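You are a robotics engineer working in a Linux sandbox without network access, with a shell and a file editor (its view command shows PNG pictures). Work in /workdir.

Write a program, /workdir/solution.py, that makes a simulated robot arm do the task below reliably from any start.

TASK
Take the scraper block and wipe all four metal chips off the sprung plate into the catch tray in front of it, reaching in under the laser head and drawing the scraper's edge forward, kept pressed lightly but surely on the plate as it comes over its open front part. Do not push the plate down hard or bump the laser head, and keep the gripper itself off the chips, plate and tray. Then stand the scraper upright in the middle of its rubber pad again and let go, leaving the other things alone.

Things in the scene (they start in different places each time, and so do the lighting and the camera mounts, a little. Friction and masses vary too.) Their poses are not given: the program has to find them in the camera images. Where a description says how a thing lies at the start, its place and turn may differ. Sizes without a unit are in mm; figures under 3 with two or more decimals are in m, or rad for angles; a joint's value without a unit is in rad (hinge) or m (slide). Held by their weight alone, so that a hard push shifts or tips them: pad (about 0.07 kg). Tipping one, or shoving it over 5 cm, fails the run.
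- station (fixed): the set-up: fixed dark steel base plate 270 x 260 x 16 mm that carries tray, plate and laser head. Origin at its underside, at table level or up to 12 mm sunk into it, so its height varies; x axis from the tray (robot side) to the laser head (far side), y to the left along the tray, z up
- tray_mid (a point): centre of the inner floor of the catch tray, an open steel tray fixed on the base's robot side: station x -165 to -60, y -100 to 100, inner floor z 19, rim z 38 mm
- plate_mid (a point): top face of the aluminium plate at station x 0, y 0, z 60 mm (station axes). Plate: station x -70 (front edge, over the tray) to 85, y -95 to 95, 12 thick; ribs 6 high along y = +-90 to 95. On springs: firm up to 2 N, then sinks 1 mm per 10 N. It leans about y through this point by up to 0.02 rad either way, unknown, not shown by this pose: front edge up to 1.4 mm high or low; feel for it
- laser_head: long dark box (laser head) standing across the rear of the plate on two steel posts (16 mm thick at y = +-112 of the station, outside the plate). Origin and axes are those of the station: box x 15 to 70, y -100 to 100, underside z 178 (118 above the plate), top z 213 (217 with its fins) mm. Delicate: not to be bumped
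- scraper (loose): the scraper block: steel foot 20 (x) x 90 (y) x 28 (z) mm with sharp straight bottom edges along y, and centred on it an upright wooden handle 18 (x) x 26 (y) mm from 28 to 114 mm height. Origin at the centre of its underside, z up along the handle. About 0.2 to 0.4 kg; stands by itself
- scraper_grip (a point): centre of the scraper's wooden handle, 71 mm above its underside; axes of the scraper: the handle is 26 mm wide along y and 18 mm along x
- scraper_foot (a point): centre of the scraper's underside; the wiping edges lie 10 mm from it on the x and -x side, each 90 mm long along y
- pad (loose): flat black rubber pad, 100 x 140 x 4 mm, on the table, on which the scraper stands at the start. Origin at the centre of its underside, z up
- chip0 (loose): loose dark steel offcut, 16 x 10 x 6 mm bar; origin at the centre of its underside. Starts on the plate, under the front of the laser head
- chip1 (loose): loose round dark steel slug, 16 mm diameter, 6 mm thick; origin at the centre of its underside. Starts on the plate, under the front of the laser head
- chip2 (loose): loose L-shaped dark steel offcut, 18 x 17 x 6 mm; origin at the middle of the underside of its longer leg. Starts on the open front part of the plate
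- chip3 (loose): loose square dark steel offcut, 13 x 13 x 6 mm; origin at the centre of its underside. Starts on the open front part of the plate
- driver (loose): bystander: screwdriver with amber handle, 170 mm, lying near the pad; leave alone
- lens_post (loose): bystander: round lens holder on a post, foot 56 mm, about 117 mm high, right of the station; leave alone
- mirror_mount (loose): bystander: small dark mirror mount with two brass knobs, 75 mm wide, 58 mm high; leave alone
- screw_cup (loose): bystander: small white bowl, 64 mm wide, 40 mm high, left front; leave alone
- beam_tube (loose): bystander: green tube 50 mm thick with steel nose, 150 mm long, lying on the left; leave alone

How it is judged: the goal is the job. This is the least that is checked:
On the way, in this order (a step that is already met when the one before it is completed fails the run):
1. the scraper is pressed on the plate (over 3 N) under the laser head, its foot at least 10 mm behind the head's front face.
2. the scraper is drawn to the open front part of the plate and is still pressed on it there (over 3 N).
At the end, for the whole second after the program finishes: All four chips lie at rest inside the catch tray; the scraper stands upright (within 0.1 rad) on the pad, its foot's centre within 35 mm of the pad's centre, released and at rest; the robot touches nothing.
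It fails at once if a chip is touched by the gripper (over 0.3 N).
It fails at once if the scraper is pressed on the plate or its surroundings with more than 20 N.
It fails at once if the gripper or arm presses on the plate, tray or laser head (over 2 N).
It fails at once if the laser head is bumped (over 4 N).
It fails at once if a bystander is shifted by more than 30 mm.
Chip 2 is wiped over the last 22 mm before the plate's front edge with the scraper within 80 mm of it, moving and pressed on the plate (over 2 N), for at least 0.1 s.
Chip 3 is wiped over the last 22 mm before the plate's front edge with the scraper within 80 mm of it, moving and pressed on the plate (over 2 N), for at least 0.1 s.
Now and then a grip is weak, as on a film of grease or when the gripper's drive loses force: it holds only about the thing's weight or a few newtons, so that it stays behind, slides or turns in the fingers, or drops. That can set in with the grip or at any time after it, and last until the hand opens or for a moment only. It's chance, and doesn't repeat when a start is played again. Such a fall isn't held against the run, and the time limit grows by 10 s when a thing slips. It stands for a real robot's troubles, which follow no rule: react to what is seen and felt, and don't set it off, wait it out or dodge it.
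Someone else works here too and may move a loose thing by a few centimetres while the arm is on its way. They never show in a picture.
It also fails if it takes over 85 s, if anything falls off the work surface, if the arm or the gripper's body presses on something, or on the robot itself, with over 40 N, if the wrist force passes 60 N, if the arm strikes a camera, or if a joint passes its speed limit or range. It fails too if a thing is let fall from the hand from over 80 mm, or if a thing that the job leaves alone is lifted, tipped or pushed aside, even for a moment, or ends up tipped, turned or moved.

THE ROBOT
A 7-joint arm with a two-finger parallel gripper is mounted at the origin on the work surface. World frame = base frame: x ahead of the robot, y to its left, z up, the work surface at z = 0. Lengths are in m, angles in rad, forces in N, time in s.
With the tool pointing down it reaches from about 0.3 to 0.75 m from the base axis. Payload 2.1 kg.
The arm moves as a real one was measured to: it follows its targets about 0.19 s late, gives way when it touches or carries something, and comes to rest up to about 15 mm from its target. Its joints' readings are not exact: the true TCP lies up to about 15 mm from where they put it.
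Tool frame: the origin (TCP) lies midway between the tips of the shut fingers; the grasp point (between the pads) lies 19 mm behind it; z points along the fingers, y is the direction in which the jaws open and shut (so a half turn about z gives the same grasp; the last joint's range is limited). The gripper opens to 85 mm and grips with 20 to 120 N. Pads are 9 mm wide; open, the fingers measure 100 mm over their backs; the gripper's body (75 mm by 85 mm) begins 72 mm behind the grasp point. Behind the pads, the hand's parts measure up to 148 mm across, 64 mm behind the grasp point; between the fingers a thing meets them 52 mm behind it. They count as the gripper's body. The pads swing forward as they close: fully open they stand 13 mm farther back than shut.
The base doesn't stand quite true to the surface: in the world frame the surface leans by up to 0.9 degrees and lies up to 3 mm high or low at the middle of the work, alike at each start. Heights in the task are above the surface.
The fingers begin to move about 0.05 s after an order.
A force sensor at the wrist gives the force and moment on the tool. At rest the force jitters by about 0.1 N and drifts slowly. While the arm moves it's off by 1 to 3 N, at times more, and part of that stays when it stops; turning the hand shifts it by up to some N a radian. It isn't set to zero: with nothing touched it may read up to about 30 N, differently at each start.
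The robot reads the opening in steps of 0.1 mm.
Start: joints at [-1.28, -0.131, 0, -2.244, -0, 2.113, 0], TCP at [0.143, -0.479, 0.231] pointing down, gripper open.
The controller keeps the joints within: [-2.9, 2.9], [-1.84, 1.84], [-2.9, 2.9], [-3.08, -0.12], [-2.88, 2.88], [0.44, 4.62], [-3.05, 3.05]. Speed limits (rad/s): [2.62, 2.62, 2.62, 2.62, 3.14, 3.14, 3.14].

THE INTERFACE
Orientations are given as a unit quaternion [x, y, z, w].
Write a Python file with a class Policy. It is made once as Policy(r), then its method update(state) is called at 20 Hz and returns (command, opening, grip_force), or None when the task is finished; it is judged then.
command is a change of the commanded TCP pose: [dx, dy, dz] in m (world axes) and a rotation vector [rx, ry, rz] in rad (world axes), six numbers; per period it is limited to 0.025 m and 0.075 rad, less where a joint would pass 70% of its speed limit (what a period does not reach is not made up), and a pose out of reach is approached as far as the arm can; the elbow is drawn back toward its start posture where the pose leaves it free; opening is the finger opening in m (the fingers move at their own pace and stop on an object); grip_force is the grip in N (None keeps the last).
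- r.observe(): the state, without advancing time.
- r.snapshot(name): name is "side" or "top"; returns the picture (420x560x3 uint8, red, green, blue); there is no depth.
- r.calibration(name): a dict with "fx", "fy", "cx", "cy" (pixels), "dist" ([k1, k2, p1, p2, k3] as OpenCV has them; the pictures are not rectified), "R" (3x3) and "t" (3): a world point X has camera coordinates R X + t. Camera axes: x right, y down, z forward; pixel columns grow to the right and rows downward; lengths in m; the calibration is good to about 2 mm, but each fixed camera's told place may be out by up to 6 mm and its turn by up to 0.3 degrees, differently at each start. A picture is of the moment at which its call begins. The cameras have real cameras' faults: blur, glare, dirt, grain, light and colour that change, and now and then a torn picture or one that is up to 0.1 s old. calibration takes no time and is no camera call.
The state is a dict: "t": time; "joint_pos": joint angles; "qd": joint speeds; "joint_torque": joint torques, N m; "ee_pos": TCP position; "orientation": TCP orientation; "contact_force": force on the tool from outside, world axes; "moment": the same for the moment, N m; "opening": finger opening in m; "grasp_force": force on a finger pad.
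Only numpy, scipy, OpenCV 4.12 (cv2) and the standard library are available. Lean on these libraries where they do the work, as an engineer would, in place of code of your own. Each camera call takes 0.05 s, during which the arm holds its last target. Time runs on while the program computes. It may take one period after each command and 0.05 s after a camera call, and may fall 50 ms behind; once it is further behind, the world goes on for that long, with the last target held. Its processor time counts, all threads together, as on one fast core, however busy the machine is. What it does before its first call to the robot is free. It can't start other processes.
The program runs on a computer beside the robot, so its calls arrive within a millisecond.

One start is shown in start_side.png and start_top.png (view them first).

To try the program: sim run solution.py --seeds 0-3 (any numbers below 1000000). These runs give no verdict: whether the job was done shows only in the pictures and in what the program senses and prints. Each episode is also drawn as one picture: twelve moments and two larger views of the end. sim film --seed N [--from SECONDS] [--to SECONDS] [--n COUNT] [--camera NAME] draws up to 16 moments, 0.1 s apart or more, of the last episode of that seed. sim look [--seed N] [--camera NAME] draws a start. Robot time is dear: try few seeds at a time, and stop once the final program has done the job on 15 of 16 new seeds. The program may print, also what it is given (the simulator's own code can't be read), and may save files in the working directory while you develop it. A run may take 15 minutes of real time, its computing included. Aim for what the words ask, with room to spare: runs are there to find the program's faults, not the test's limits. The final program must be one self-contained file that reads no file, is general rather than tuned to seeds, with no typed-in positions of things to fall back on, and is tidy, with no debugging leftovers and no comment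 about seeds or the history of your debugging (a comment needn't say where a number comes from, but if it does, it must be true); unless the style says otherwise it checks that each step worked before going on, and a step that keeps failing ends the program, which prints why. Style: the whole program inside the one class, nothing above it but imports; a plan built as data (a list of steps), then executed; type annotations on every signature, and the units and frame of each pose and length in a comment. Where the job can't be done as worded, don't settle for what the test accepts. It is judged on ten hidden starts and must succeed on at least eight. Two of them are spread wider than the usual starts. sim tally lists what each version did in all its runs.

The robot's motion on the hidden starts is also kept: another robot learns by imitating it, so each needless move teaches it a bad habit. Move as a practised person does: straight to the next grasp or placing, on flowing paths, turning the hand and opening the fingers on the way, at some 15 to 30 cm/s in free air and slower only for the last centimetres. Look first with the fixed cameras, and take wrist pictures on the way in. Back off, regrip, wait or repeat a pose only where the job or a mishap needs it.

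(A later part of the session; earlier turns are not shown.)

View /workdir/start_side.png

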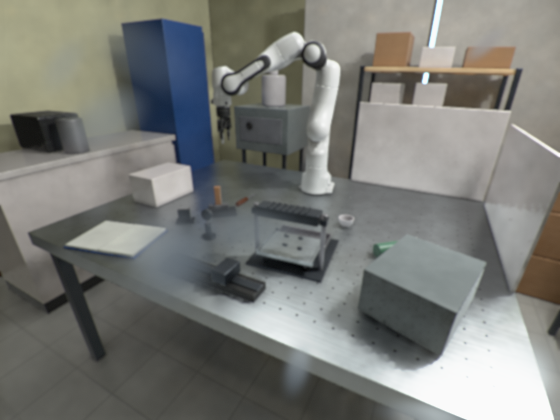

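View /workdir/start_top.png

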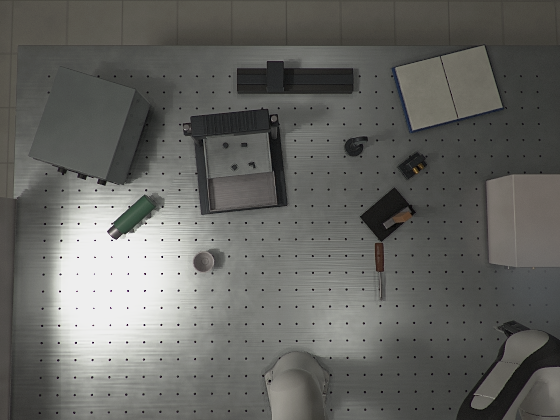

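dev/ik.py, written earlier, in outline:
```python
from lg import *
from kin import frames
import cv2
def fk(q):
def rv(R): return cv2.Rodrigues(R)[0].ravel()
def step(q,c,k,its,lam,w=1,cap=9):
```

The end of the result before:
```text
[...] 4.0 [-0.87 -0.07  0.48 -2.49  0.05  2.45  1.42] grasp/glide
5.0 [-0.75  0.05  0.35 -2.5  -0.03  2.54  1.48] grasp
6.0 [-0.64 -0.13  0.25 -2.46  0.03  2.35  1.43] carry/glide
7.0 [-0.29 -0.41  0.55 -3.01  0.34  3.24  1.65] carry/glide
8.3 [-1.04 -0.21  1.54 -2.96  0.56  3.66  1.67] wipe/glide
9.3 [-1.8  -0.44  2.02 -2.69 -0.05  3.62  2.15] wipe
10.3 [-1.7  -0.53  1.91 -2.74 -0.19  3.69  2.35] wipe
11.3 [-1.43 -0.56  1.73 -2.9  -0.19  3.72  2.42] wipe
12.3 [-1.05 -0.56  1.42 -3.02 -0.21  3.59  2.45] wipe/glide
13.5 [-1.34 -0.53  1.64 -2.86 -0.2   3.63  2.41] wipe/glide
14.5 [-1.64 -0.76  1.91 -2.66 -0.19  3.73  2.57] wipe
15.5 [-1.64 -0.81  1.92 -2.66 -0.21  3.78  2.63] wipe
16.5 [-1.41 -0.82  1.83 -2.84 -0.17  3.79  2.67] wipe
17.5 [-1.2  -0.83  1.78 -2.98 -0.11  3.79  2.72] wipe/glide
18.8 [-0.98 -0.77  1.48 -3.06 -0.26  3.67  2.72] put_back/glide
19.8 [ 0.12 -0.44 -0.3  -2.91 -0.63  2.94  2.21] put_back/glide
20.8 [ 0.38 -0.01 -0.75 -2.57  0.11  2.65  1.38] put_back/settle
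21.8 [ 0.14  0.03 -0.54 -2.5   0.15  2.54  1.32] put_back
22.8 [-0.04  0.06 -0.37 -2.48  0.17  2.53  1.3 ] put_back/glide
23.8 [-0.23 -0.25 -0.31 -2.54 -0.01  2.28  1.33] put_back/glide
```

```bash
cd /workdir/dev; cat > t9.py <<'E'
from ik import *
np.set_printoptions(suppress=True,linewidth=220,precision=2)
X=[];Y=[]
for i in (0,2,3,'1a'):
    L=rd(f'../data/l{i}.pkl');Q=np.array([l[0]['joint_pos'] for l in L]);n0=None
    for k in range(6,len(L)-8,4):
        q=Q[k];J=fk(q)[1];u,s,vt=np.linalg.svd(J);n=vt[-1]
        if n0 is not None and n@n0<0:n=-n
        n0=n;v=n@(Q[k+2]-Q[k-2])/4
        X.append(n*(Q0-Q[k-4]));Y.append(v)
        if i==0 and k%12==6: print(round(L[k][0]['t'],1),q,n,round(v*20,3),round(n@(Q0-q),2),round(s[-1],3))
X=np.array(X);Y=np.array(Y);w=np.linalg.lstsq(X,Y,rcond=None)[0];print(w*100,Y.std(),(Y-X@w).std())
L=rd('../data/l0.pkl');S=sim(L,.02,1,.003)
for k in range(0,200,20):print(S[k],L[k+4][0]['joint_pos'])
E
OMP_NUM_THREADS=1 python3 t9.py
```

```text
1.3 [-1.28 -0.13  0.   -2.24  0.    2.11  0.  ] [ 0.71  0.   -0.69 -0.   -0.11  0.    0.08] -0.02 0.0 0.207
1.9 [-1.19 -0.16  0.08 -2.36  0.18  2.23  0.23] [ 0.7   0.01 -0.69 -0.   -0.14  0.02  0.1 ] 0.052 -0.01 0.214
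2.5 [-1.   -0.17  0.19 -2.52  0.47  2.51  0.52] [ 0.69  0.02 -0.69 -0.01 -0.18  0.05  0.12] 0.132 -0.07 0.212
3.1 [-0.87 -0.08  0.22 -2.53  0.62  2.69  0.63] [ 0.7   0.01 -0.7  -0.01 -0.11  0.03  0.07] 0.076 -0.14 0.173
3.8 [-0.79  0.18  0.21 -2.18 -0.04  2.38  1.26] [ 0.68 -0.03 -0.69 -0.    0.19  0.   -0.13] 0.058 -0.01 0.197
4.3 [-0.75  0.27  0.17 -2.17 -0.06  2.44  1.27] [ 0.66 -0.03 -0.67 -0.    0.28  0.01 -0.19] 0.093 0.03 0.199
5.0 [-0.72  0.27  0.14 -2.18 -0.06  2.44  1.27] [ 0.66 -0.02 -0.67 -0.    0.28  0.01 -0.19] 0.057 -0.01 0.201
5.5 [-0.71  0.21  0.12 -2.18 -0.05  2.39  1.26] [ 0.68 -0.02 -0.69 -0.    0.21  0.01 -0.15] 0.053 -0.11 0.201
6.2 [-0.65 -0.    0.12 -2.24  0.04  2.3   1.24] [ 0.71  0.   -0.71 -0.   -0.    0.    0.  ] 0.104 -0.36 0.205
6.8 [-0.43 -0.31  0.21 -2.74  0.26  2.81  1.31] [ 0.54  0.03 -0.61 -0.02 -0.47  0.05  0.34] 0.103 -0.68 0.184
7.3 [-0.4  -0.31  0.76 -3.01  0.5   3.43  1.61] [-0.28 -0.12  0.09 -0.07 -0.73 -0.04  0.6 ] -0.062 -0.44 0.069
8.0 [-1.07 -0.2   1.66 -2.94  0.72  3.69  1.63] [ 0.32 -0.32 -0.41 -0.09 -0.51 -0.18  0.57] -0.291 0.25 0.032
8.9 [-1.21 -0.24  1.8  -2.93  0.67  3.7   1.7 ] [ 0.4  -0.28 -0.48 -0.08 -0.47 -0.15  0.52] -0.002 0.43 0.041
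9.6 [-1.7  -0.43  2.04 -2.76  0.18  3.7   2.05] [ 0.31 -0.24 -0.45 -0.03 -0.54 -0.04  0.59] 0.565 -0.1 0.086
10.2 [-1.8  -0.57  2.06 -2.67 -0.06  3.69  2.3 ] [ 0.24 -0.25 -0.38  0.01 -0.57  0.01  0.64] 0.355 -0.71 0.12
10.8 [-1.81 -0.66  2.03 -2.64 -0.17  3.75  2.44] [ 0.22 -0.29 -0.36  0.03 -0.55  0.04  0.66] 0.24 -1.05 0.137
11.3 [-1.68 -0.7   1.95 -2.72 -0.18  3.78  2.51] [ 0.19 -0.33 -0.33  0.03 -0.55  0.05  0.66] 0.15 -1.3 0.129
11.9 [-1.55 -0.71  1.88 -2.82 -0.18  3.8   2.56] [ 0.16 -0.35 -0.29  0.03 -0.57  0.05  0.66] 0.13 -1.48 0.115
12.6 [-1.4  -0.72  1.81 -2.91 -0.17  3.8   2.6 ] [ 0.12 -0.37 -0.26  0.03 -0.59  0.05  0.65] 0.062 -1.6 0.102
13.2 [-1.31 -0.74  1.78 -2.97 -0.14  3.81  2.63] [ 0.1  -0.37 -0.24  0.02 -0.61  0.04  0.65] 0.066 -1.64 0.095
13.8 [-1.06 -0.69  1.57 -3.05 -0.17  3.71  2.63] [-0.02 -0.33 -0.16  0.03 -0.68  0.04  0.63] 0.006 -1.74 0.076
14.8 [-1.08 -0.69  1.57 -3.04 -0.17  3.71  2.62] [-0.02 -0.33 -0.16  0.03 -0.68  0.04  0.63] 0.002 -1.75 0.077
15.4 [-1.28 -0.69  1.7  -2.87 -0.2   3.67  2.62] [ 0.05 -0.3  -0.21  0.03 -0.66  0.05  0.66] -0.031 -1.71 0.101
16.0 [-1.54 -0.69  1.88 -2.61 -0.25  3.59  2.64] [ 0.09 -0.22 -0.25  0.04 -0.65  0.04  0.67] 0.045 -1.61 0.136
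16.6 [-1.59 -0.73  1.93 -2.56 -0.28  3.57  2.69] [ 0.1  -0.21 -0.26  0.05 -0.65  0.04  0.68] 0.063 -1.65 0.15
17.2 [-1.62 -0.78  1.95 -2.54 -0.28  3.61  2.72] [ 0.11 -0.23 -0.27  0.05 -0.63  0.05  0.68] 0.014 -1.69 0.16
17.8 [-1.51 -0.78  1.9  -2.61 -0.28  3.62  2.75] [ 0.1  -0.25 -0.26  0.05 -0.63  0.05  0.68] 0.101 -1.76 0.151
18.4 [-1.37 -0.79  1.84 -2.71 -0.25  3.63  2.78] [ 0.08 -0.26 -0.24  0.04 -0.65  0.05  0.67] 0.019 -1.8 0.137
19.0 [-1.23 -0.79  1.79 -2.8  -0.21  3.63  2.8 ] [ 0.06 -0.26 -0.23  0.04 -0.66  0.04  0.66] 0.016 -1.8 0.124
19.6 [-1.14 -0.8   1.76 -2.85 -0.19  3.62  2.82] [ 0.05 -0.26 -0.22  0.03 -0.68  0.04  0.65] 0.037 -1.8 0.118
20.5 [-0.95 -0.75  1.61 -2.92 -0.19  3.53  2.82] [-0.   -0.2  -0.18  0.03 -0.72  0.03  0.63] 0.016 -1.76 0.1
21.1 [-0.89 -0.56  1.21 -2.96 -0.42  3.46  2.63] [-0.15 -0.15 -0.05  0.06 -0.74  0.04  0.63] 0.054 -1.91 0.067
21.7 [-0.18 -0.32  0.12 -2.94 -0.67  3.18  2.37] [ 0.14  0.04 -0.31  0.09 -0.74 -0.05  0.57] 0.205 -1.83 0.051
22.3 [ 0.3  -0.36 -0.7  -2.62 -0.23  2.57  1.57] [ 0.55 -0.16 -0.58  0.02 -0.46 -0.06  0.33] -0.203 -1.91 0.14
22.9 [ 0.22  0.02 -0.78 -2.21  0.09  2.27  1.18] [ 0.7   0.02 -0.71  0.    0.03 -0.   -0.02] -0.366 -1.59 0.13
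23.5 [ 0.01  0.24 -0.6  -2.18  0.24  2.35  1.05] [ 0.65  0.11 -0.67  0.01  0.27 -0.04 -0.19] -0.326 -1.15 0.162
24.1 [-0.13  0.25 -0.47 -2.18  0.24  2.38  1.05] [ 0.66  0.09 -0.67  0.01  0.27 -0.04 -0.18] -0.25 -0.97 0.178
24.7 [-0.23  0.28 -0.37 -2.18  0.22  2.41  1.05] [ 0.66  0.07 -0.66  0.01  0.29 -0.04 -0.2 ] -0.199 -0.81 0.188
25.3 [-0.3   0.27 -0.3  -2.18  0.18  2.42  1.08] [ 0.66  0.06 -0.67  0.01  0.28 -0.03 -0.2 ] -0.17 -0.7 0.193
25.9 [-0.37  0.1  -0.28 -2.16  0.08  2.25  1.12] [ 0.7   0.02 -0.71  0.    0.1  -0.01 -0.07] -0.162 -0.76 0.192
[-0.97  7.7   3.9   9.66  1.75 -5.12  0.27] 0.016596879509806966 0.01287407122083825
[-1.28 -0.13  0.   -2.24  0.    2.11  0.  ] [-1.28 -0.13  0.   -2.24 -0.    2.11 -0.  ]
[-1.13 -0.21  0.15 -2.48  0.33  2.37  0.39] [-1.1  -0.17  0.14 -2.45  0.32  2.36  0.38]
[-0.97 -0.08  0.32 -2.53  0.63  2.7   0.65] [-0.87 -0.08  0.21 -2.53  0.56  2.69  0.69]
[-0.87  0.26  0.29 -2.2  -0.13  2.46  1.32] [-0.76  0.27  0.17 -2.17 -0.06  2.44  1.27]
[-0.84  0.24  0.24 -2.22 -0.09  2.47  1.29] [-0.71  0.26  0.13 -2.18 -0.06  2.44  1.27]
[-0.82 -0.12  0.31 -2.37  0.12  2.38  1.2 ] [-0.63 -0.05  0.13 -2.32  0.07  2.37  1.24]
[-0.19 -0.31  0.54 -2.96  0.85  3.38  1.24] [-0.33 -0.34  0.59 -3.    0.43  3.34  1.58]
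[-0.07  0.24  0.77 -2.81  0.99  4.11  1.3 ] [-1.13 -0.24  1.75 -2.94  0.72  3.7   1.67]
[-0.11  0.48  0.63 -2.53  0.83  4.09  1.15] [-1.75 -0.47  2.06 -2.72  0.11  3.7   2.11]
[-0.13  0.58  0.62 -2.48  0.75  4.12  1.15] [-1.81 -0.65  2.04 -2.64 -0.15  3.74  2.42]
```

```bash
cd /workdir/dev; cat > t10.py <<'E'
from ik import *
np.set_printoptions(suppress=True,linewidth=220,precision=3)
from scipy.optimize import least_squares
N=[];D=[];E=[];U=[];SV=[]
for i in (0,2,3,'1a',1,8,14,18,21):
    L=rd(f'../data/l{i}.pkl');Q=np.array([l[0]['joint_pos'] for l in L])
    for k in range(8,len(L)-8,3):
        if i==3 and L[k][0]['t']>20 or L[k+3][0]['t']-L[k-7][0]['t']>.52:continue
        q=Q[k];J=fk(q)[1];u,s,vt=np.linalg.svd(J);N.append(vt[-1]);D.append((Q[k+3]-Q[k-3])/6);E.append(Q0-Q[k-1]);SV.append(s[-1])
N,D,E,SV=map(np.array,(N,D,E,SV))
v=(N*D).sum(1)
for name,m in(('all',SV>0),('good',SV>.1)):
  X=(N*E)[m];w=np.linalg.lstsq(X,v[m],rcond=None)[0];print(name,w,v[m].std(),(v[m]-X@w).std())
  def f(p):
    M=np.exp(p[:7]-p[:7].mean());return (((N*M*D).sum(1)-(N*E)@p[7:])/(N*M*N).sum(1))[m]
  s=least_squares(f,np.zeros(14),loss='soft_l1',f_scale=.002);print(np.exp(s.x[:7]-s.x[:7].mean()),s.x[7:],s.fun.std(),np.median(abs(s.fun)))
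E
OMP_NUM_THREADS=1 python3 t10.py
```

```text
all [-0.001  0.039  0.027  0.393  0.044  0.032  0.   ] 0.008403341774357682 0.0048000211354409785
[0.749 1.036 0.907 1.109 0.925 1.113 1.245] [-0.     0.038  0.028  0.195  0.033  0.033 -0.001] 0.0040857354812727 0.0009936369578489243
good [-0.     0.043  0.03   0.229  0.033  0.043 -0.   ] 0.00670901269509564 0.0023387728275076547
[0.797 0.415 0.942 1.5   1.081 1.631 1.214] [ 0.     0.034  0.029  0.089  0.028  0.038 -0.   ] 0.001981232046491327 0.0007056488204049626
```

```bash
cd /workdir/dev; sed -i 's/@(Q0-q1)\*k/@((Q0-q1)*[0,1,1,1,1,1,0])*k/' ik.py; cat > t11.py <<'E'
from ik import *
np.set_printoptions(suppress=True,linewidth=220,precision=2)
Ls=[rd(f'../data/l{i}.pkl') for i in (0,2,3,'1a')]
for k in(.02,.025,.03,.035,.04,.05):
  for lam in(.003,.03):
    print(k,lam,[np.abs(sim(L,k,1,lam)[:-4]-np.array([l[0]['joint_pos'] for l in L])[4:]).mean().round(3) for L in Ls])
E
OMP_NUM_THREADS=1 python3 t11.py
```

```text
0.02 0.003 [np.float64(0.033), np.float64(0.039), np.float64(0.112), np.float64(0.094)]
0.02 0.03 [np.float64(0.036), np.float64(0.048), np.float64(0.31), np.float64(0.094)]
0.025 0.003 [np.float64(0.028), np.float64(0.034), np.float64(0.11), np.float64(0.086)]
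0.025 0.03 [np.float64(0.03), np.float64(0.041), np.float64(0.302), np.float64(0.084)]
0.03 0.003 [np.float64(0.029), np.float64(0.039), np.float64(0.111), np.float64(0.021)]
0.03 0.03 [np.float64(0.032), np.float64(0.046), np.float64(0.296), np.float64(0.02)]
0.035 0.003 [np.float64(0.036), np.float64(0.048), np.float64(0.111), np.float64(0.02)]
0.035 0.03 [np.float64(0.038), np.float64(0.054), np.float64(0.295), np.float64(0.018)]
0.04 0.003 [np.float64(0.042), np.float64(0.057), np.float64(0.116), np.float64(0.026)]
0.04 0.03 [np.float64(0.045), np.float64(0.062), np.float64(0.295), np.float64(0.024)]
0.05 0.003 [np.float64(0.054), np.float64(0.07), np.float64(0.118), np.float64(0.039)]
0.05 0.03 [np.float64(0.056), np.float64(0.075), np.float64(0.124), np.float64(0.035)]
```

```bash
cd /workdir/dev; cat > t12.py <<'E'
from ik import *
from multiprocessing import Pool
np.set_printoptions(suppress=True,linewidth=220,precision=2)
def pose(p=(0,0,0),t=(0,0,0)):
    T=np.eye(4);T[:3,:3]=cv2.Rodrigues(np.array(t,float))[0];T[:3,3]=p;return T
def gap(a,b):return np.r_[a[:3,3]-b[:3,3],Ro.from_matrix(a[:3,:3]@b[:3,:3].T).as_rotvec()]
def moved(T,d):
    d=np.r_[d,np.zeros(6-len(d))];o=pose(t=d[3:])@T;o[:3,3]=T[:3,3]+d[:3];return o
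G=np.array([[0,-1,0,0],[-1,0,0,0],[0,0,-1,.072],[0,0,0,1.]]);TIP=np.linalg.inv(G)@pose((-.01,0,0));IT=np.linalg.inv(TIP)
class A:
    def __init__(s): s.q=Q0.copy();s.T=fk(s.q)[0]@TIP;s.m={};s.ph='';s.n=0
    def to(s,T):
        q,c=step(s.q,gap(T@IT,fk(s.q)[0]),.03,1,.005);v=(abs(q-s.q)/VM/.05).max()*c;m=s.m.setdefault(s.ph,[0,0,0]);m[0]=max(m[0],v);m[1]+=abs(q-s.q).sum();m[2]+=.05;s.q=q;s.T=T
    def glide(s,goals,speed=.28,ov=.45,rot=1.1):
        st=s.T;legs=[];b=sp=0
        for a,g in zip([st,*goals],goals):
            d=gap(g,a);l,an=np.linalg.norm(d[:3]),np.linalg.norm(d[3:]);last,sp=sp,max(1.5*l/speed,1.5*an/rot,3*l**.5,.3);b+=last-ov*min(last,sp);legs.append((d,b,sp))
        for t in np.arange(.05,b+sp+.05,.05):
            T=st
            for d,t0,du in legs: u=np.clip((t-t0)/du,0,1);T=moved(T,d*u*u*(3-2*u))
            s.to(T)
    def wait(s,t):
        for _ in range(int(t*20)):s.to(s.T)
def run(a):
    seed,var=a;r=np.random.default_rng(seed);w=1.3 if seed%3==0 else 1
    u=lambda c,h:c+w*h*r.uniform(-1,1)
    S=pose((u(.61,.08),u(.11,.13),-.006),(0,0,u(0,.2)));P=pose((u(.46,.09),u(-.24,.12),.004),(0,0,u(0,.6)));E=P@pose((-.01,0,0))
    def edge(x,y,h,t):
        while 1:
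            T=S@pose((x,y,.06+h),(0,-t,0));wr=(T@IT@(0,.088,-.298,1))[:3]
            if np.linalg.norm(wr-(0,0,.333))>.235 or t<.2:return T
            t-=.004
    m=A();m.ph='grasp';m.glide([moved(P@G,(-.025,0,.075,0,-.4,0))@TIP]);m.wait(.2);m.glide([moved(E,(0,0,.055)),E]);m.wait(.8)
    t=r.uniform(.7,.9);m.ph='carry';ys=(-.035,.035)[::var.get('dir',1)]
    def turned(T,yaw,tilt,p): return pose(p,(0,0,yaw))@pose(t=(0,-tilt,0))
    H=edge(-.06,ys[0],.035,t);up=moved(E,(0,0,.11));az=np.arctan2(H[1,3],H[0,3])
    if var.get('cin')==1: m.glide([up,edge(-.11,ys[0]-.05,.05,.15),H],ov=.5)
    elif var.get('cin')==2: m.glide([up,H],rot=.7,speed=.24)
    else: m.glide([up,H])
    m.wait(.3);m.ph='wipe'
    for y in ys:
        m.glide([edge(.045,y,.02,t)],.15);m.wait(1.2)
        for x in np.arange(.045,-.07,-.0027):m.to(edge(x,y,.02 if x>.04 else 0.01,t))
        m.glide([edge(-.085,y,.025,t)]);m.wait(.3)
    m.ph='back';qw=m.q.copy();b=var.get('back',0);dn=moved(E,(0,0,.015))
    if b==0: m.glide([up,dn])
    elif b==1: m.glide([edge(-.12,y,.05,0),up,dn],ov=.5)
    elif b==2: m.glide([edge(-.14,y-.08,.05,0.1),up,dn],ov=.5)
    elif b==3: m.glide([edge(-.16,y-.03,.05,0.1),up,dn],ov=.5,rot=.8)
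    elif b==4:
        p=(S@(-.15,y-.05,.12,1))[:3];m.glide([turned(0,np.arctan2(p[1],p[0]),.2,p),up,dn],ov=.5)
    elif b==5:
        p=(m.T[:3,3]+up[:3,3])/2;a=np.arctan2(p[1],p[0]);m.glide([turned(0,a,.1,[.43*np.cos(a),.43*np.sin(a),.12]),up,dn],ov=.5)
    elif b==6: m.glide([up,dn],speed=.2)
    return [m.m[k] for k in('grasp','carry','wipe','back')],m.q,qw
if __name__=='__main__':
  with Pool(4) as p:
    for var in eval(sys.argv[1]):
        R=p.map(run,[(i,var) for i in range(60)]);M=np.array([r[0] for r in R])
        print(var,'vmax med',np.median(M[:,:,0],0),'n>.7',(M[:,:,0]>.7).sum(0),'max',M[:,:,0].max(0),'travel',M[:,:,1].mean(0),M[:,:,1].max(0),'T',M[:,:,2].mean(0),'bad',sum(abs(r[1][4])>1 or abs(r[1][2])>1.3 for r in R))
E
time OMP_NUM_THREADS=1 python3 t12.py "[{},{'cin':1,'back':1},{'cin':2,'back':2},{'back':3},{'back':4},{'back':5},{'back':6},{'dir':-1},{'dir':-1,'back':3}]"
```

```text
{} vmax med [0.58 2.57 0.42 2.76] n>.7 [ 0 45 18 41] max [ 0.65 12.63  4.64 30.37] travel [ 6.32  7.4  10.96  8.68] [ 8.06 12.74 21.9  14.6 ] T [ 4.27  2.83 10.8   2.75] bad 15
{'cin': 1, 'back': 1} vmax med [0.58 3.95 1.35 1.05] n>.7 [ 0 50 35 36] max [ 0.65 25.15 30.74 35.14] travel [ 6.32  7.29 11.34  9.5 ] [ 8.06 10.35 21.63 19.01] T [ 4.27  2.96 10.8   3.19] bad 13
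{'cin': 2, 'back': 2} vmax med [0.58 1.65 0.42 2.58] n>.7 [ 0 40 17 51] max [ 0.65  8.27  4.65 33.58] travel [ 6.32  7.51 10.9   9.12] [ 8.06 13.1  21.72 17.6 ] T [ 4.27  3.24 10.8   2.81] bad 16
{'back': 3} vmax med [0.58 2.57 0.42 1.11] n>.7 [ 0 45 18 40] max [ 0.65 12.63  4.64 31.41] travel [ 6.32  7.4  10.96  9.24] [ 8.06 12.74 21.9  29.18] T [ 4.27  2.83 10.8   3.16] bad 16
{'back': 4} vmax med [0.58 2.57 0.42 3.83] n>.7 [ 0 45 18 51] max [ 0.65 12.63  4.64 32.56] travel [ 6.32  7.4  10.96  9.38] [ 8.06 12.74 21.9  18.26] T [ 4.27  2.83 10.8   2.91] bad 16
{'back': 5} vmax med [0.58 2.57 0.42 2.95] n>.7 [ 0 45 18 51] max [ 0.65 12.63  4.64 29.96] travel [ 6.32  7.4  10.96  9.19] [ 8.06 12.74 21.9  15.72] T [ 4.27  2.83 10.8   2.59] bad 18
{'back': 6} vmax med [0.58 2.57 0.42 1.03] n>.7 [ 0 45 18 33] max [ 0.65 12.63  4.64 31.79] travel [ 6.32  7.4  10.96  8.86] [ 8.06 12.74 21.9  15.55] T [ 4.27  2.83 10.8   3.61] bad 14
{'dir': -1} vmax med [0.58 1.5  0.41 2.81] n>.7 [ 0 40 17 43] max [ 0.65 24.92  8.88 32.55] travel [6.32 7.75 9.85 7.77] [ 8.06 13.98 23.7  13.14] T [ 4.27  3.12 10.8   2.45] bad 4
{'dir': -1, 'back': 3} vmax med [0.58 1.5  0.41 1.38] n>.7 [ 0 40 17 44] max [ 0.65 24.92  8.88 28.9 ] travel [6.32 7.75 9.85 8.17] [ 8.06 13.98 23.7  23.17] T [ 4.27  3.12 10.8   2.85] bad 5

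real	0m56.238s
user	3m20.609s
sys	0m0.129s
```

```bash
cd /workdir/dev; cat > t13.py <<'E'
from t12 import *
def az(T): return np.arctan2(T[1,3],T[0,3])
class B:
    def __init__(s,tip): s.q=Q0.copy();s.tip=tip;s.it=np.linalg.inv(tip);s.T=fk(s.q)[0]@tip;s.m={};s.ph='';s.tr=[]
    def to(s,T):
        q,c=step(s.q,gap(T@s.it,fk(s.q)[0]),.03,1,.005);v=(abs(q-s.q)/VM/.05).max()*min(c,1.3);m=s.m.setdefault(s.ph,[0,0,0]);m[0]=max(m[0],v);m[1]+=abs(q-s.q).sum();m[2]+=.05;s.q=q;s.T=T;s.tr.append((s.ph,q,v))
    def glide(s,goals,speed=.28,ov=.45,rot=1.1):
        un=lambda T:np.block([[pose(t=(0,0,-az(T)))[:3,:3]@T[:3,:3],T[:3,3:]],[T[3:]]])
        goals=[un(g) for g in goals];st=un(s.T);legs=[];b=sp=0
        for a,g in zip([st,*goals],goals):
            d=gap(g,a);l,an=np.linalg.norm(d[:3]),np.linalg.norm(d[3:]);last,sp=sp,max(1.5*l/speed,1.5*an/rot,3*l**.5,.3);b+=last-ov*min(last,sp)
            # tilt of the tool axis, and spin about it
            za,zg=(a@s.it)[:3,2],(g@s.it)[:3,2];ax=np.cross(za,zg);ax*=np.arccos(np.clip(za@zg,-1,1))/(np.linalg.norm(ax)+1e-12)
            spin=rv((pose(t=ax)@a)[:3,:3].T@g[:3,:3]);legs.append((np.r_[d[:3],ax],spin,b,sp))
        for t in np.arange(.05,b+sp+.05,.05):
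            T=st
            for d,spin,t0,du in legs: u=np.clip((t-t0)/du,0,1);u=u*u*(3-2*u);T=moved(T,d*u)@pose(t=spin*u)
            s.to(moved(T,(0,0,0,0,0,az(T))))
    def wait(s,t):
        for _ in range(int(t*20)):s.to(s.T)
def run(a):
    seed,var=a;r=np.random.default_rng(seed);w=1.3 if seed%3==0 else 1
    u=lambda c,h:c+w*h*r.uniform(-1,1);yaw=u(0,.2)
    S=pose((u(.61,.08),u(.11,.13),-.006),(0,0,yaw));P=pose((u(.46,.09),u(-.24,.12),.004),(0,0,u(0,.6)));E=P@pose((-.01,0,0))
    t=r.uniform(.7,.9);dl=az(S@pose((-.02,var.get('yo',0),0)))-yaw;rho=np.clip(np.arctan(np.sin(t)*np.tan(dl))*var.get('g',1),-var.get('rho',.6),var.get('rho',.6))
    GG=pose((0,0,.09),(rho,0,0))@pose((0,0,-.09))@G;tip=np.linalg.inv(GG)@pose((-.01,0,0));it=np.linalg.inv(tip)
    def edge(x,y,h,t):
        while 1:
            T=S@pose((x,y,.06+h),(0,-t,0));wr=(T@it@(0,.088,-.298,1))[:3]
            if np.linalg.norm(wr-(0,0,.333))>.235 or t<.2:return T
            t-=.004
    m=B(tip);m.ph='grasp';m.glide([moved(P@GG,(-.025,0,.075,0,-.4,0))@tip]);m.wait(.2);m.glide([moved(E,(0,0,.055)),E]);m.wait(.8)
    m.ph='carry';ys=(-.035,.035)[::var.get('dir',1)]
    H=edge(-.06,ys[0],.035,t);up=moved(E,(0,0,.11));sp=var.get('sp',.28)
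    def planar(p,tilt):
        a=np.arctan2(p[1],p[0]);T=pose(t=(0,0,a))@pose(t=(0,-tilt,0))@pose(t=(0,0,yaw-a))@G@tip;T[:3,3]=p;return T
    mid=planar((S@(-.13,var.get('my',-.13),.12,1))[:3],var.get('mt',.1))
    m.glide([up,*[mid]*var.get('mid',0),H],sp,.5)
    m.wait(.3);m.ph='wipe'
    for y in ys:
        m.glide([edge(.045,y,.02,t)],.15);m.wait(1.2)
        for x in np.arange(.045,-.07,-.0027):m.to(edge(x,y,.02 if x>.04 else 0.01,t))
        m.glide([edge(-.085,y,.025,t)]);m.wait(.3)
    m.ph='back';qw=m.q.copy();dn=moved(E,(0,0,.015));m.glide([*[mid]*var.get('mid',0),up,dn],sp,.5)
    return [m.m[k] for k in('grasp','carry','wipe','back')],m.q,qw,(dl,S[0,3]),m.tr
if __name__=='__main__':
  with Pool(4) as p:
    for var in eval(sys.argv[1]):
        R=p.map(run,[(i,var) for i in range(60)]);M=np.array([r[0] for r in R])
        print(var,'vmed',np.median(M[:,:,0],0),'n>.7',(M[:,:,0]>.7).sum(0),'travel',M[:,:,1].mean(0),M[:,:,1].max(0),'T',M[:,:,2].mean(0),'bad',sum(abs(r[1][4])>1 or abs(r[1][2])>1.3 for r in R))
        if var.get('v'):
            for i,r in enumerate(R):
                if M[i,1:,0].max()>.7: print('  ',i,np.array(r[3]),M[i,:,0],r[2])
E
time OMP_NUM_THREADS=1 python3 t13.py "[{'rho':0},{'v':1},{'rho':.3},{'dir':-1},{'mid':1},{'mid':1,'dir':-1}]"
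```

```text
{'rho': 0} vmed [0.57 0.84 0.44 0.91] n>.7 [ 0 31 20 35] travel [ 6.44  6.66 10.51  8.94] [ 8.2  10.71 22.69 18.77] T [ 4.29  2.74 10.8   2.64] bad 22
{'v': 1} vmed [0.51 0.91 0.91 0.91] n>.7 [ 0 53 44 42] travel [ 5.92  8.54 13.25  8.58] [ 8.33 11.91 28.11 15.98] T [ 4.31  2.74 10.8   2.64] bad 25
   0 [-0.16  0.56] [0.38 0.82 0.64 0.26] [-0.35 -0.38  0.47 -2.95  0.44  3.09  1.23]
   1 [0.02 0.68] [0.56 0.91 0.91 0.91] [ 1.83  0.73 -1.5  -2.58  2.5   2.72 -0.2 ]
   2 [0.43 0.58] [0.44 0.91 0.47 0.91] [ 0.75  0.03 -0.04 -2.89  0.48  3.73  1.74]
   3 [0.6  0.56] [0.42 0.91 0.79 0.4 ] [-0.65 -1.03  1.66 -2.69  2.46  2.7   0.61]
   4 [0.19 0.61] [0.51 0.91 0.26 0.91] [ 2.6  -0.5  -1.89 -2.81  0.65  4.09  1.07]
   5 [0.05 0.66] [0.6  0.91 0.31 0.91] [ 2.26 -0.36 -1.79 -2.77  0.74  3.83  0.94]
   6 [0.1  0.58] [0.42 0.91 0.91 0.39] [ 0.14 -0.25  0.23 -2.95  0.46  3.3   1.43]
   7 [0.22 0.67] [0.5  0.91 0.91 0.91] [ 1.7   0.34 -1.13 -2.34  2.17  3.11  0.  ]
   8 [0.17 0.69] [0.58 0.91 0.91 0.91] [ 1.82  0.62 -1.42 -2.47  2.32  2.85  0.01]
   9 [0.06 0.57] [0.51 0.91 0.91 0.31] [ 0.26 -0.25  0.24 -2.95  0.46  3.29  1.39]
   10 [0.16 0.56] [0.56 0.91 0.91 0.32] [ 0.56 -0.15  0.04 -2.96  0.42  3.49  1.51]
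   11 [0.38 0.61] [0.45 0.91 0.41 0.91] [ 0.64  0.02 -0.06 -2.85  0.5   3.64  1.67]
   12 [0.14 0.7 ] [0.58 0.91 0.26 0.91] [ 1.72  0.69 -1.41 -2.47  2.42  2.79 -0.06]
   13 [0.14 0.67] [0.52 0.91 0.27 0.91] [ 2.51 -0.5  -1.9  -2.68  0.75  3.95  0.9 ]
   14 [0.14 0.59] [0.55 0.91 0.91 0.91] [ 0.73 -0.08 -0.2  -2.97  0.36  3.64  1.54]
   15 [-0.02  0.68] [0.46 0.91 0.91 0.91] [ 2.2  -0.48 -1.86 -2.78  0.63  3.99  0.88]
   16 [-0.02  0.6 ] [0.58 0.91 0.7  0.49] [ 0.08 -0.2   0.17 -2.95  0.47  3.39  1.3 ]
   17 [0.09 0.56] [0.59 0.51 0.91 0.25] [ 0.17 -0.31  0.29 -2.96  0.42  3.2   1.46]
   18 [0.11 0.66] [0.43 0.91 0.91 0.91] [ 2.2  -0.42 -1.83 -2.82  0.67  3.98  1.03]
   19 [0.11 0.68] [0.53 0.91 0.91 0.91] [ 2.28 -0.52 -1.9  -2.75  0.66  4.04  0.95]
   20 [0.11 0.6 ] [0.64 0.91 0.81 0.91] [ 0.26 -0.13  0.03 -2.96  0.44  3.54  1.46]
   21 [0.14 0.63] [0.41 0.91 0.91 0.91] [ 2.41 -0.35 -1.79 -2.79  0.74  3.86  1.04]
   22 [0.06 0.56] [0.55 0.46 0.91 0.31] [-0.06 -0.34  0.28 -2.96  0.35  3.13  1.49]
   23 [-0.06  0.63] [0.46 0.91 0.91 0.91] [ 1.61 -0.18 -1.35 -2.91  0.59  3.7   1.07]
   24 [0.32 0.59] [0.49 0.91 0.87 0.91] [ 2.37  0.94 -1.53 -2.76  2.58  2.7   0.22]
   25 [0.21 0.53] [0.55 0.31 0.91 0.28] [ 0.16 -0.41  0.1  -2.97  0.28  3.03  1.66]
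   26 [-0.    0.57] [0.58 0.76 0.77 0.33] [-0.13 -0.34  0.34 -2.96  0.39  3.14  1.4 ]
   27 [-0.14  0.57] [0.42 0.91 0.86 0.35] [-0.21 -0.34  0.34 -2.96  0.34  3.14  1.3 ]
   28 [0.12 0.67] [0.57 0.91 0.25 0.91] [ 2.5  -0.59 -1.93 -2.7   0.65  4.07  0.91]
   29 [0.38 0.61] [0.56 0.91 0.91 0.91] [ 2.22  0.76 -1.54 -2.64  2.38  2.81  0.28]
   30 [0.09 0.6 ] [0.48 0.91 0.91 0.55] [ 0.11 -0.18  0.11 -2.95  0.49  3.43  1.4 ]
   31 [0.12 0.54] [0.63 0.42 0.91 0.23] [ 0.21 -0.33  0.32 -2.96  0.42  3.17  1.5 ]
   32 [0.27 0.62] [0.43 0.91 0.9  0.91] [ 2.42 -0.55 -1.93 -2.88  0.61  4.24  1.17]
   33 [0.42 0.62] [0.51 0.91 0.58 0.74] [ 2.23  0.86 -1.42 -2.52  2.52  2.74  0.21]
   34 [0.27 0.67] [0.46 0.91 0.77 0.91] [ 1.94  0.86 -1.46 -2.58  2.54  2.71  0.08]
   35 [0.43 0.6 ] [0.55 0.91 0.78 0.5 ] [-0.82 -0.99  1.66 -2.61  2.32  2.65  0.54]
   36 [0.57 0.59] [0.46 0.91 0.44 0.45] [-0.77 -1.06  1.7  -2.59  2.43  2.66  0.61]
   37 [-0.09  0.64] [0.66 0.91 0.91 0.91] [ 1.87 -0.31 -1.64 -2.92  0.58  3.89  0.98]
   38 [0.3  0.57] [0.65 0.91 0.91 0.77] [ 2.45  0.74 -1.67 -2.74  2.21  2.78  0.36]
   39 [-0.02  0.62] [0.53 0.91 0.91 0.88] [ 0.18 -0.1  -0.02 -2.96  0.29  3.58  1.43]
   40 [0.25 0.64] [0.42 0.91 0.91 0.91] [ 2.61 -0.46 -1.89 -2.67  0.8   3.93  1.  ]
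   41 [-0.17  0.65] [0.51 0.91 0.91 0.91] [ 1.91 -0.35 -1.71 -2.88  0.56  3.88  0.88]
   42 [0.23 0.6 ] [0.48 0.91 0.22 0.91] [ 0.69  0.14 -0.04 -2.91  0.3   3.91  1.69]
   44 [0.31 0.57] [0.51 0.91 0.91 0.91] [ 0.64 -0.15 -0.1  -2.96  0.64  3.54  1.51]
   45 [0.28 0.62] [0.48 0.91 0.91 0.91] [ 2.27  0.81 -1.5  -2.63  2.54  2.75  0.06]
   46 [-0.07  0.54] [0.52 0.39 0.72 0.29] [-0.09 -0.43  0.37 -2.96  0.3   2.98  1.41]
   47 [0.06 0.65] [0.4  0.91 0.91 0.91] [ 2.16 -0.25 -1.69 -2.78  0.76  3.71  0.99]
   48 [0.25 0.63] [0.46 0.91 0.91 0.91] [ 2.39 -0.4  -1.84 -2.83  0.7   4.    1.15]
   49 [0.19 0.62] [0.66 0.91 0.91 0.91] [ 2.33 -0.44 -1.85 -2.89  0.63  4.09  1.15]
   50 [0.07 0.66] [0.51 0.91 0.68 0.91] [ 1.88  0.36 -1.41 -2.46  2.2   3.04 -0.13]
   52 [0.14 0.62] [0.46 0.91 0.53 0.91] [ 0.47  0.02 -0.04 -2.93  0.31  3.74  1.59]
   53 [0.31 0.65] [0.48 0.91 0.91 0.91] [ 2.05  0.81 -1.49 -2.62  2.56  2.75  0.07]
   54 [0.1  0.61] [0.53 0.91 0.81 0.91] [ 0.2  -0.07 -0.02 -2.97  0.31  3.64  1.54]
   55 [-0.08  0.67] [0.59 0.91 0.91 0.91] [ 2.11 -0.46 -1.83 -2.82  0.6   3.98  0.86]
   56 [0.34 0.53] [0.57 0.91 0.91 0.91] [ 2.63  0.7  -1.72 -2.75  2.1   2.8   0.48]
   57 [0.27 0.6 ] [0.59 0.91 0.29 0.91] [ 2.57 -0.36 -1.82 -2.79  0.76  3.91  1.15]
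   58 [0.15 0.67] [0.49 0.91 0.91 0.91] [ 2.23 -0.35 -1.82 -2.71  0.82  3.8   0.95]
   59 [-0.02  0.66] [0.64 0.91 0.75 0.91] [ 1.81  0.33 -1.52 -2.51  2.18  3.04 -0.21]
{'rho': 0.3} vmed [0.51 0.91 0.91 0.91] n>.7 [ 0 51 43 44] travel [ 5.94  8.44 13.09  8.87] [ 8.33 12.06 28.11 18.95] T [ 4.31  2.74 10.8   2.64] bad 27
{'dir': -1} vmed [0.51 0.47 0.3  0.59] n>.7 [ 0 22  7 27] travel [5.92 6.47 8.39 7.01] [ 8.33 14.08 16.33 14.11] T [ 4.31  3.   10.8   2.36] bad 3
{'mid': 1} vmed [0.51 0.91 0.77 0.91] n>.7 [ 0 54 32 46] travel [ 5.92  7.78 11.08  9.85] [ 8.33 11.39 23.66 22.41] T [ 4.31  2.83 10.8   2.62] bad 18
{'mid': 1, 'dir': -1} vmed [0.51 0.65 0.43 0.83] n>.7 [ 0 29  9 35] travel [5.92 6.97 9.39 7.97] [ 8.33 10.94 17.91 16.13] T [ 4.31  2.98 10.8   2.47] bad 4

real	0m38.839s
user	2m17.430s
sys	0m0.260s
```

```bash
cd /workdir/dev; sed -i "s/np.tan(dl))\*var/np.tan(dl-var.get('de',0)))*var/" t13.py; time OMP_NUM_THREADS=1 python3 t13.py "[{'de':d,'dir':r,'rho':.4} for d in (-.6,-.4,-.2,.05,.1,.15,.2,.3,.4,.55,.7) for r in (1,-1)]"
```

```text
{'de': -0.6, 'dir': 1, 'rho': 0.4} vmed [0.47 0.66 0.29 0.76] n>.7 [ 0 21  6 34] travel [4.81 6.38 7.41 7.41] [ 6.82 12.43 17.94 12.91] T [ 4.36  2.75 10.8   2.65] bad 3
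{'de': -0.6, 'dir': -1, 'rho': 0.4} vmed [0.47 0.69 0.29 0.69] n>.7 [ 0 28  6 29] travel [4.81 7.31 7.58 6.34] [ 6.82 11.91 18.31 10.32] T [ 4.36  3.01 10.8   2.38] bad 1
{'de': -0.4, 'dir': 1, 'rho': 0.4} vmed [0.48 0.76 0.37 0.91] n>.7 [ 0 32  7 39] travel [4.96 6.61 7.94 7.54] [ 7.32 12.43 17.94 12.91] T [ 4.35  2.75 10.8   2.64] bad 3
{'de': -0.4, 'dir': -1, 'rho': 0.4} vmed [0.48 0.91 0.38 0.84] n>.7 [ 0 37  7 35] travel [4.96 7.52 8.33 6.5 ] [ 7.32 11.91 18.31 10.32] T [ 4.35  3.01 10.8   2.38] bad 1
{'de': -0.2, 'dir': 1, 'rho': 0.4} vmed [0.49 0.91 0.43 0.91] n>.7 [ 0 46 14 46] travel [ 5.34  7.39 11.02  8.52] [ 7.89 12.43 26.02 12.91] T [ 4.33  2.74 10.8   2.64] bad 5
{'de': -0.2, 'dir': -1, 'rho': 0.4} vmed [0.49 0.91 0.49 0.91] n>.7 [ 0 53 18 43] travel [ 5.34  8.63 11.52  7.01] [ 7.89 12.33 23.16 10.68] T [ 4.33  3.   10.8   2.37] bad 1
{'de': 0.05, 'dir': 1, 'rho': 0.4} vmed [0.52 0.91 0.27 0.91] n>.7 [ 0 47 15 46] travel [ 6.1   7.12  8.74 10.65] [ 8.41 12.43 17.48 21.01] T [ 4.3   2.74 10.8   2.64] bad 24
{'de': 0.05, 'dir': -1, 'rho': 0.4} vmed [0.52 0.55 0.39 0.42] n>.7 [ 0 27 12 16] travel [6.1  6.84 9.86 7.15] [ 8.41 11.15 28.29 19.59] T [ 4.3   3.   10.8   2.37] bad 3
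{'de': 0.1, 'dir': 1, 'rho': 0.4} vmed [0.54 0.5  0.36 0.91] n>.7 [ 0 21 15 52] travel [ 6.28  5.83  8.84 12.07] [ 8.49 10.72 20.54 20.35] T [ 4.3   2.73 10.8   2.64] bad 51
{'de': 0.1, 'dir': -1, 'rho': 0.4} vmed [0.54 0.91 0.5  0.91] n>.7 [ 0 34 24 36] travel [ 6.28  7.21 13.07  8.38] [ 8.49 10.41 28.26 14.44] T [ 4.3   3.   10.8   2.37] bad 0
{'de': 0.15, 'dir': 1, 'rho': 0.4} vmed [0.54 0.47 0.38 0.91] n>.7 [ 1 23 18 48] travel [ 6.48  6.12 10.46 10.24] [ 9.03  9.92 22.74 20.17] T [ 4.3   2.73 10.8   2.64] bad 37
{'de': 0.15, 'dir': -1, 'rho': 0.4} vmed [0.54 0.87 0.48 0.91] n>.7 [ 1 40 26 42] travel [ 6.48  7.11 12.44  8.18] [ 9.03 10.86 28.52 13.45] T [ 4.3   3.   10.8   2.37] bad 0
{'de': 0.2, 'dir': 1, 'rho': 0.4} vmed [0.55 0.76 0.45 0.91] n>.7 [ 3 32 28 36] travel [ 6.72  6.6  12.    8.4 ] [11.88  9.76 22.58 19.01] T [ 4.29  2.73 10.8   2.64] bad 19
{'de': 0.2, 'dir': -1, 'rho': 0.4} vmed [0.55 0.73 0.43 0.91] n>.7 [ 3 31 23 39] travel [ 6.72  7.01 11.2   7.4 ] [11.88 10.43 23.33 12.18] T [ 4.29  3.   10.8   2.37] bad 1
{'de': 0.3, 'dir': 1, 'rho': 0.4} vmed [0.56 0.8  0.43 0.58] n>.7 [ 9 34 13 18] travel [ 7.15  6.64 10.23  6.64] [12.28 10.77 20.87 10.04] T [ 4.29  2.74 10.8   2.64] bad 3
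{'de': 0.3, 'dir': -1, 'rho': 0.4} vmed [0.56 0.62 0.44 0.67] n>.7 [ 9 21 12 26] travel [7.15 7.03 9.58 6.5 ] [12.28 10.23 18.76 10.15] T [ 4.29  3.01 10.8   2.37] bad 2
{'de': 0.4, 'dir': 1, 'rho': 0.4} vmed [0.58 0.64 0.38 0.48] n>.7 [15 23 11  3] travel [7.67 6.87 9.03 6.42] [13.69 10.22 24.87  9.11] T [ 4.28  2.74 10.8   2.65] bad 4
{'de': 0.4, 'dir': -1, 'rho': 0.4} vmed [0.58 0.56 0.38 0.49] n>.7 [15 16 13 16] travel [7.67 7.08 8.77 6.15] [13.69  9.94 22.61  9.07] T [ 4.28  3.01 10.8   2.37] bad 3
{'de': 0.55, 'dir': 1, 'rho': 0.4} vmed [0.57 0.53 0.33 0.43] n>.7 [19 19 16  0] travel [8.38 6.71 8.57 6.27] [13.69 10.21 24.18  8.94] T [ 4.28  2.74 10.8   2.65] bad 10
{'de': 0.55, 'dir': -1, 'rho': 0.4} vmed [0.57 0.5  0.3  0.45] n>.7 [19  8 16  3] travel [8.38 6.66 8.46 6.01] [13.69  9.62 21.9   8.5 ] T [ 4.28  3.01 10.8   2.37] bad 6
{'de': 0.7, 'dir': 1, 'rho': 0.4} vmed [0.57 0.53 0.3  0.4 ] n>.7 [21 13 16  0] travel [9.02 6.43 8.3  6.12] [15.14  8.54 24.18 10.46] T [ 4.28  2.74 10.8   2.65] bad 10
{'de': 0.7, 'dir': -1, 'rho': 0.4} vmed [0.57 0.47 0.28 0.44] n>.7 [21 11 14  3] travel [9.02 6.48 8.36 5.95] [15.14  9.01 21.9   9.75] T [ 4.28  3.01 10.8   2.37] bad 9

real	2m12.527s
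user	8m3.665s
sys	0m0.516s
```

```bash
cd /workdir/dev; OMP_NUM_THREADS=1 python3 t13.py "[{'de':.55,'dir':-1,'rho':.45,'v':1}]"; cat > t14.py <<'E'
from t13 import *
r=run((int(sys.argv[1]),eval(sys.argv[2])))
for ph,q,v in r[4][::7]:print(ph,q,round(v,2))
E

```

```text
{'de': 0.55, 'dir': -1, 'rho': 0.45, 'v': 1} vmed [0.57 0.52 0.3  0.46] n>.7 [20 10 15  2] travel [8.42 6.62 8.35 6.04] [15.07  9.62 20.77  8.5 ] T [ 4.28  3.01 10.8   2.37] bad 6
   1 [0.02 0.68] [0.53 0.55 0.74 0.39] [-1.54  1.3   1.57 -2.74 -2.39  1.61  3.05]
   12 [0.14 0.7 ] [0.48 0.52 0.79 0.33] [-1.47  1.36  1.59 -2.65 -2.32  1.58  3.05]
   14 [0.14 0.59] [0.62 0.91 0.26 0.37] [-0.94 -0.84  1.53 -3.01 -0.21  3.52  2.61]
   15 [-0.02  0.68] [0.45 0.91 0.22 0.47] [-1.46 -0.88  1.68 -2.8  -0.26  3.57  2.52]
   16 [-0.02  0.6 ] [0.56 0.74 0.91 0.5 ] [-1.79  1.31  1.62 -2.99 -2.4   1.59  3.05]
   18 [0.11 0.66] [0.43 0.54 0.24 0.73] [-1.34 -0.8   1.6  -2.86 -0.27  3.5   2.56]
   20 [0.11 0.6 ] [0.52 0.57 0.78 0.38] [-1.11 -0.64  1.31 -2.97 -0.28  3.37  2.4 ]
   21 [0.14 0.63] [0.91 0.42 0.26 0.74] [-1.11 -0.71  1.55 -2.84 -0.29  3.43  2.51]
   25 [0.21 0.53] [0.58 0.57 0.91 0.28] [-0.45 -0.59  0.74 -3.01 -0.33  2.93  2.37]
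   34 [0.27 0.67] [0.91 0.91 0.91 0.47] [-1.42  1.63  1.55 -2.78 -2.49  1.34  3.05]
   35 [0.43 0.6 ] [0.49 0.36 0.91 0.3 ] [-1.09  1.81  1.61 -2.8  -2.44  1.18  3.05]
   37 [-0.09  0.64] [0.62 0.71 0.91 0.41] [-1.8   1.23  1.57 -2.9  -2.49  1.77  3.05]
   38 [0.3  0.57] [0.48 0.91 0.27 0.54] [-0.76 -0.84  1.48 -3.04 -0.21  3.43  2.76]
   41 [-0.17  0.65] [0.84 0.83 0.66 0.59] [-1.78  0.93  1.64 -2.75 -2.29  2.1   3.05]
   43 [-0.09  0.54] [0.56 0.38 0.91 0.46] [ 0.85 -0.58 -0.88 -2.84 -1.49  2.31  2.75]
   44 [0.31 0.57] [0.79 0.88 0.36 0.45] [-0.74 -0.66  1.18 -3.03 -0.28  3.27  2.59]
   45 [0.28 0.62] [0.91 0.61 0.91 0.43] [-1.21  1.65  1.56 -2.84 -2.47  1.3   3.05]
   46 [-0.07  0.54] [0.65 0.77 0.66 0.45] [-0.7  -0.58  0.92 -2.97 -0.36  3.04  2.1 ]
   48 [0.25 0.63] [0.91 0.91 0.26 0.55] [-1.09 -0.75  1.52 -2.89 -0.28  3.42  2.65]
   49 [0.19 0.62] [0.52 0.58 0.91 0.44] [-1.48  1.54  1.58 -2.89 -2.42  1.39  3.05]
   51 [-0.19  0.57] [0.51 0.52 0.81 0.44] [-0.99 -0.52  1.04 -2.96 -0.37  3.27  1.97]
   53 [0.31 0.65] [0.65 0.61 0.91 0.44] [-1.41  1.69  1.55 -2.84 -2.5   1.28  3.05]
   54 [0.1  0.61] [0.53 0.56 0.91 0.41] [-1.75  1.39  1.63 -2.92 -2.34  1.52  3.05]
   58 [0.15 0.67] [0.45 0.6  0.74 0.39] [-1.48  1.24  1.65 -2.68 -2.15  1.68  3.05]
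```

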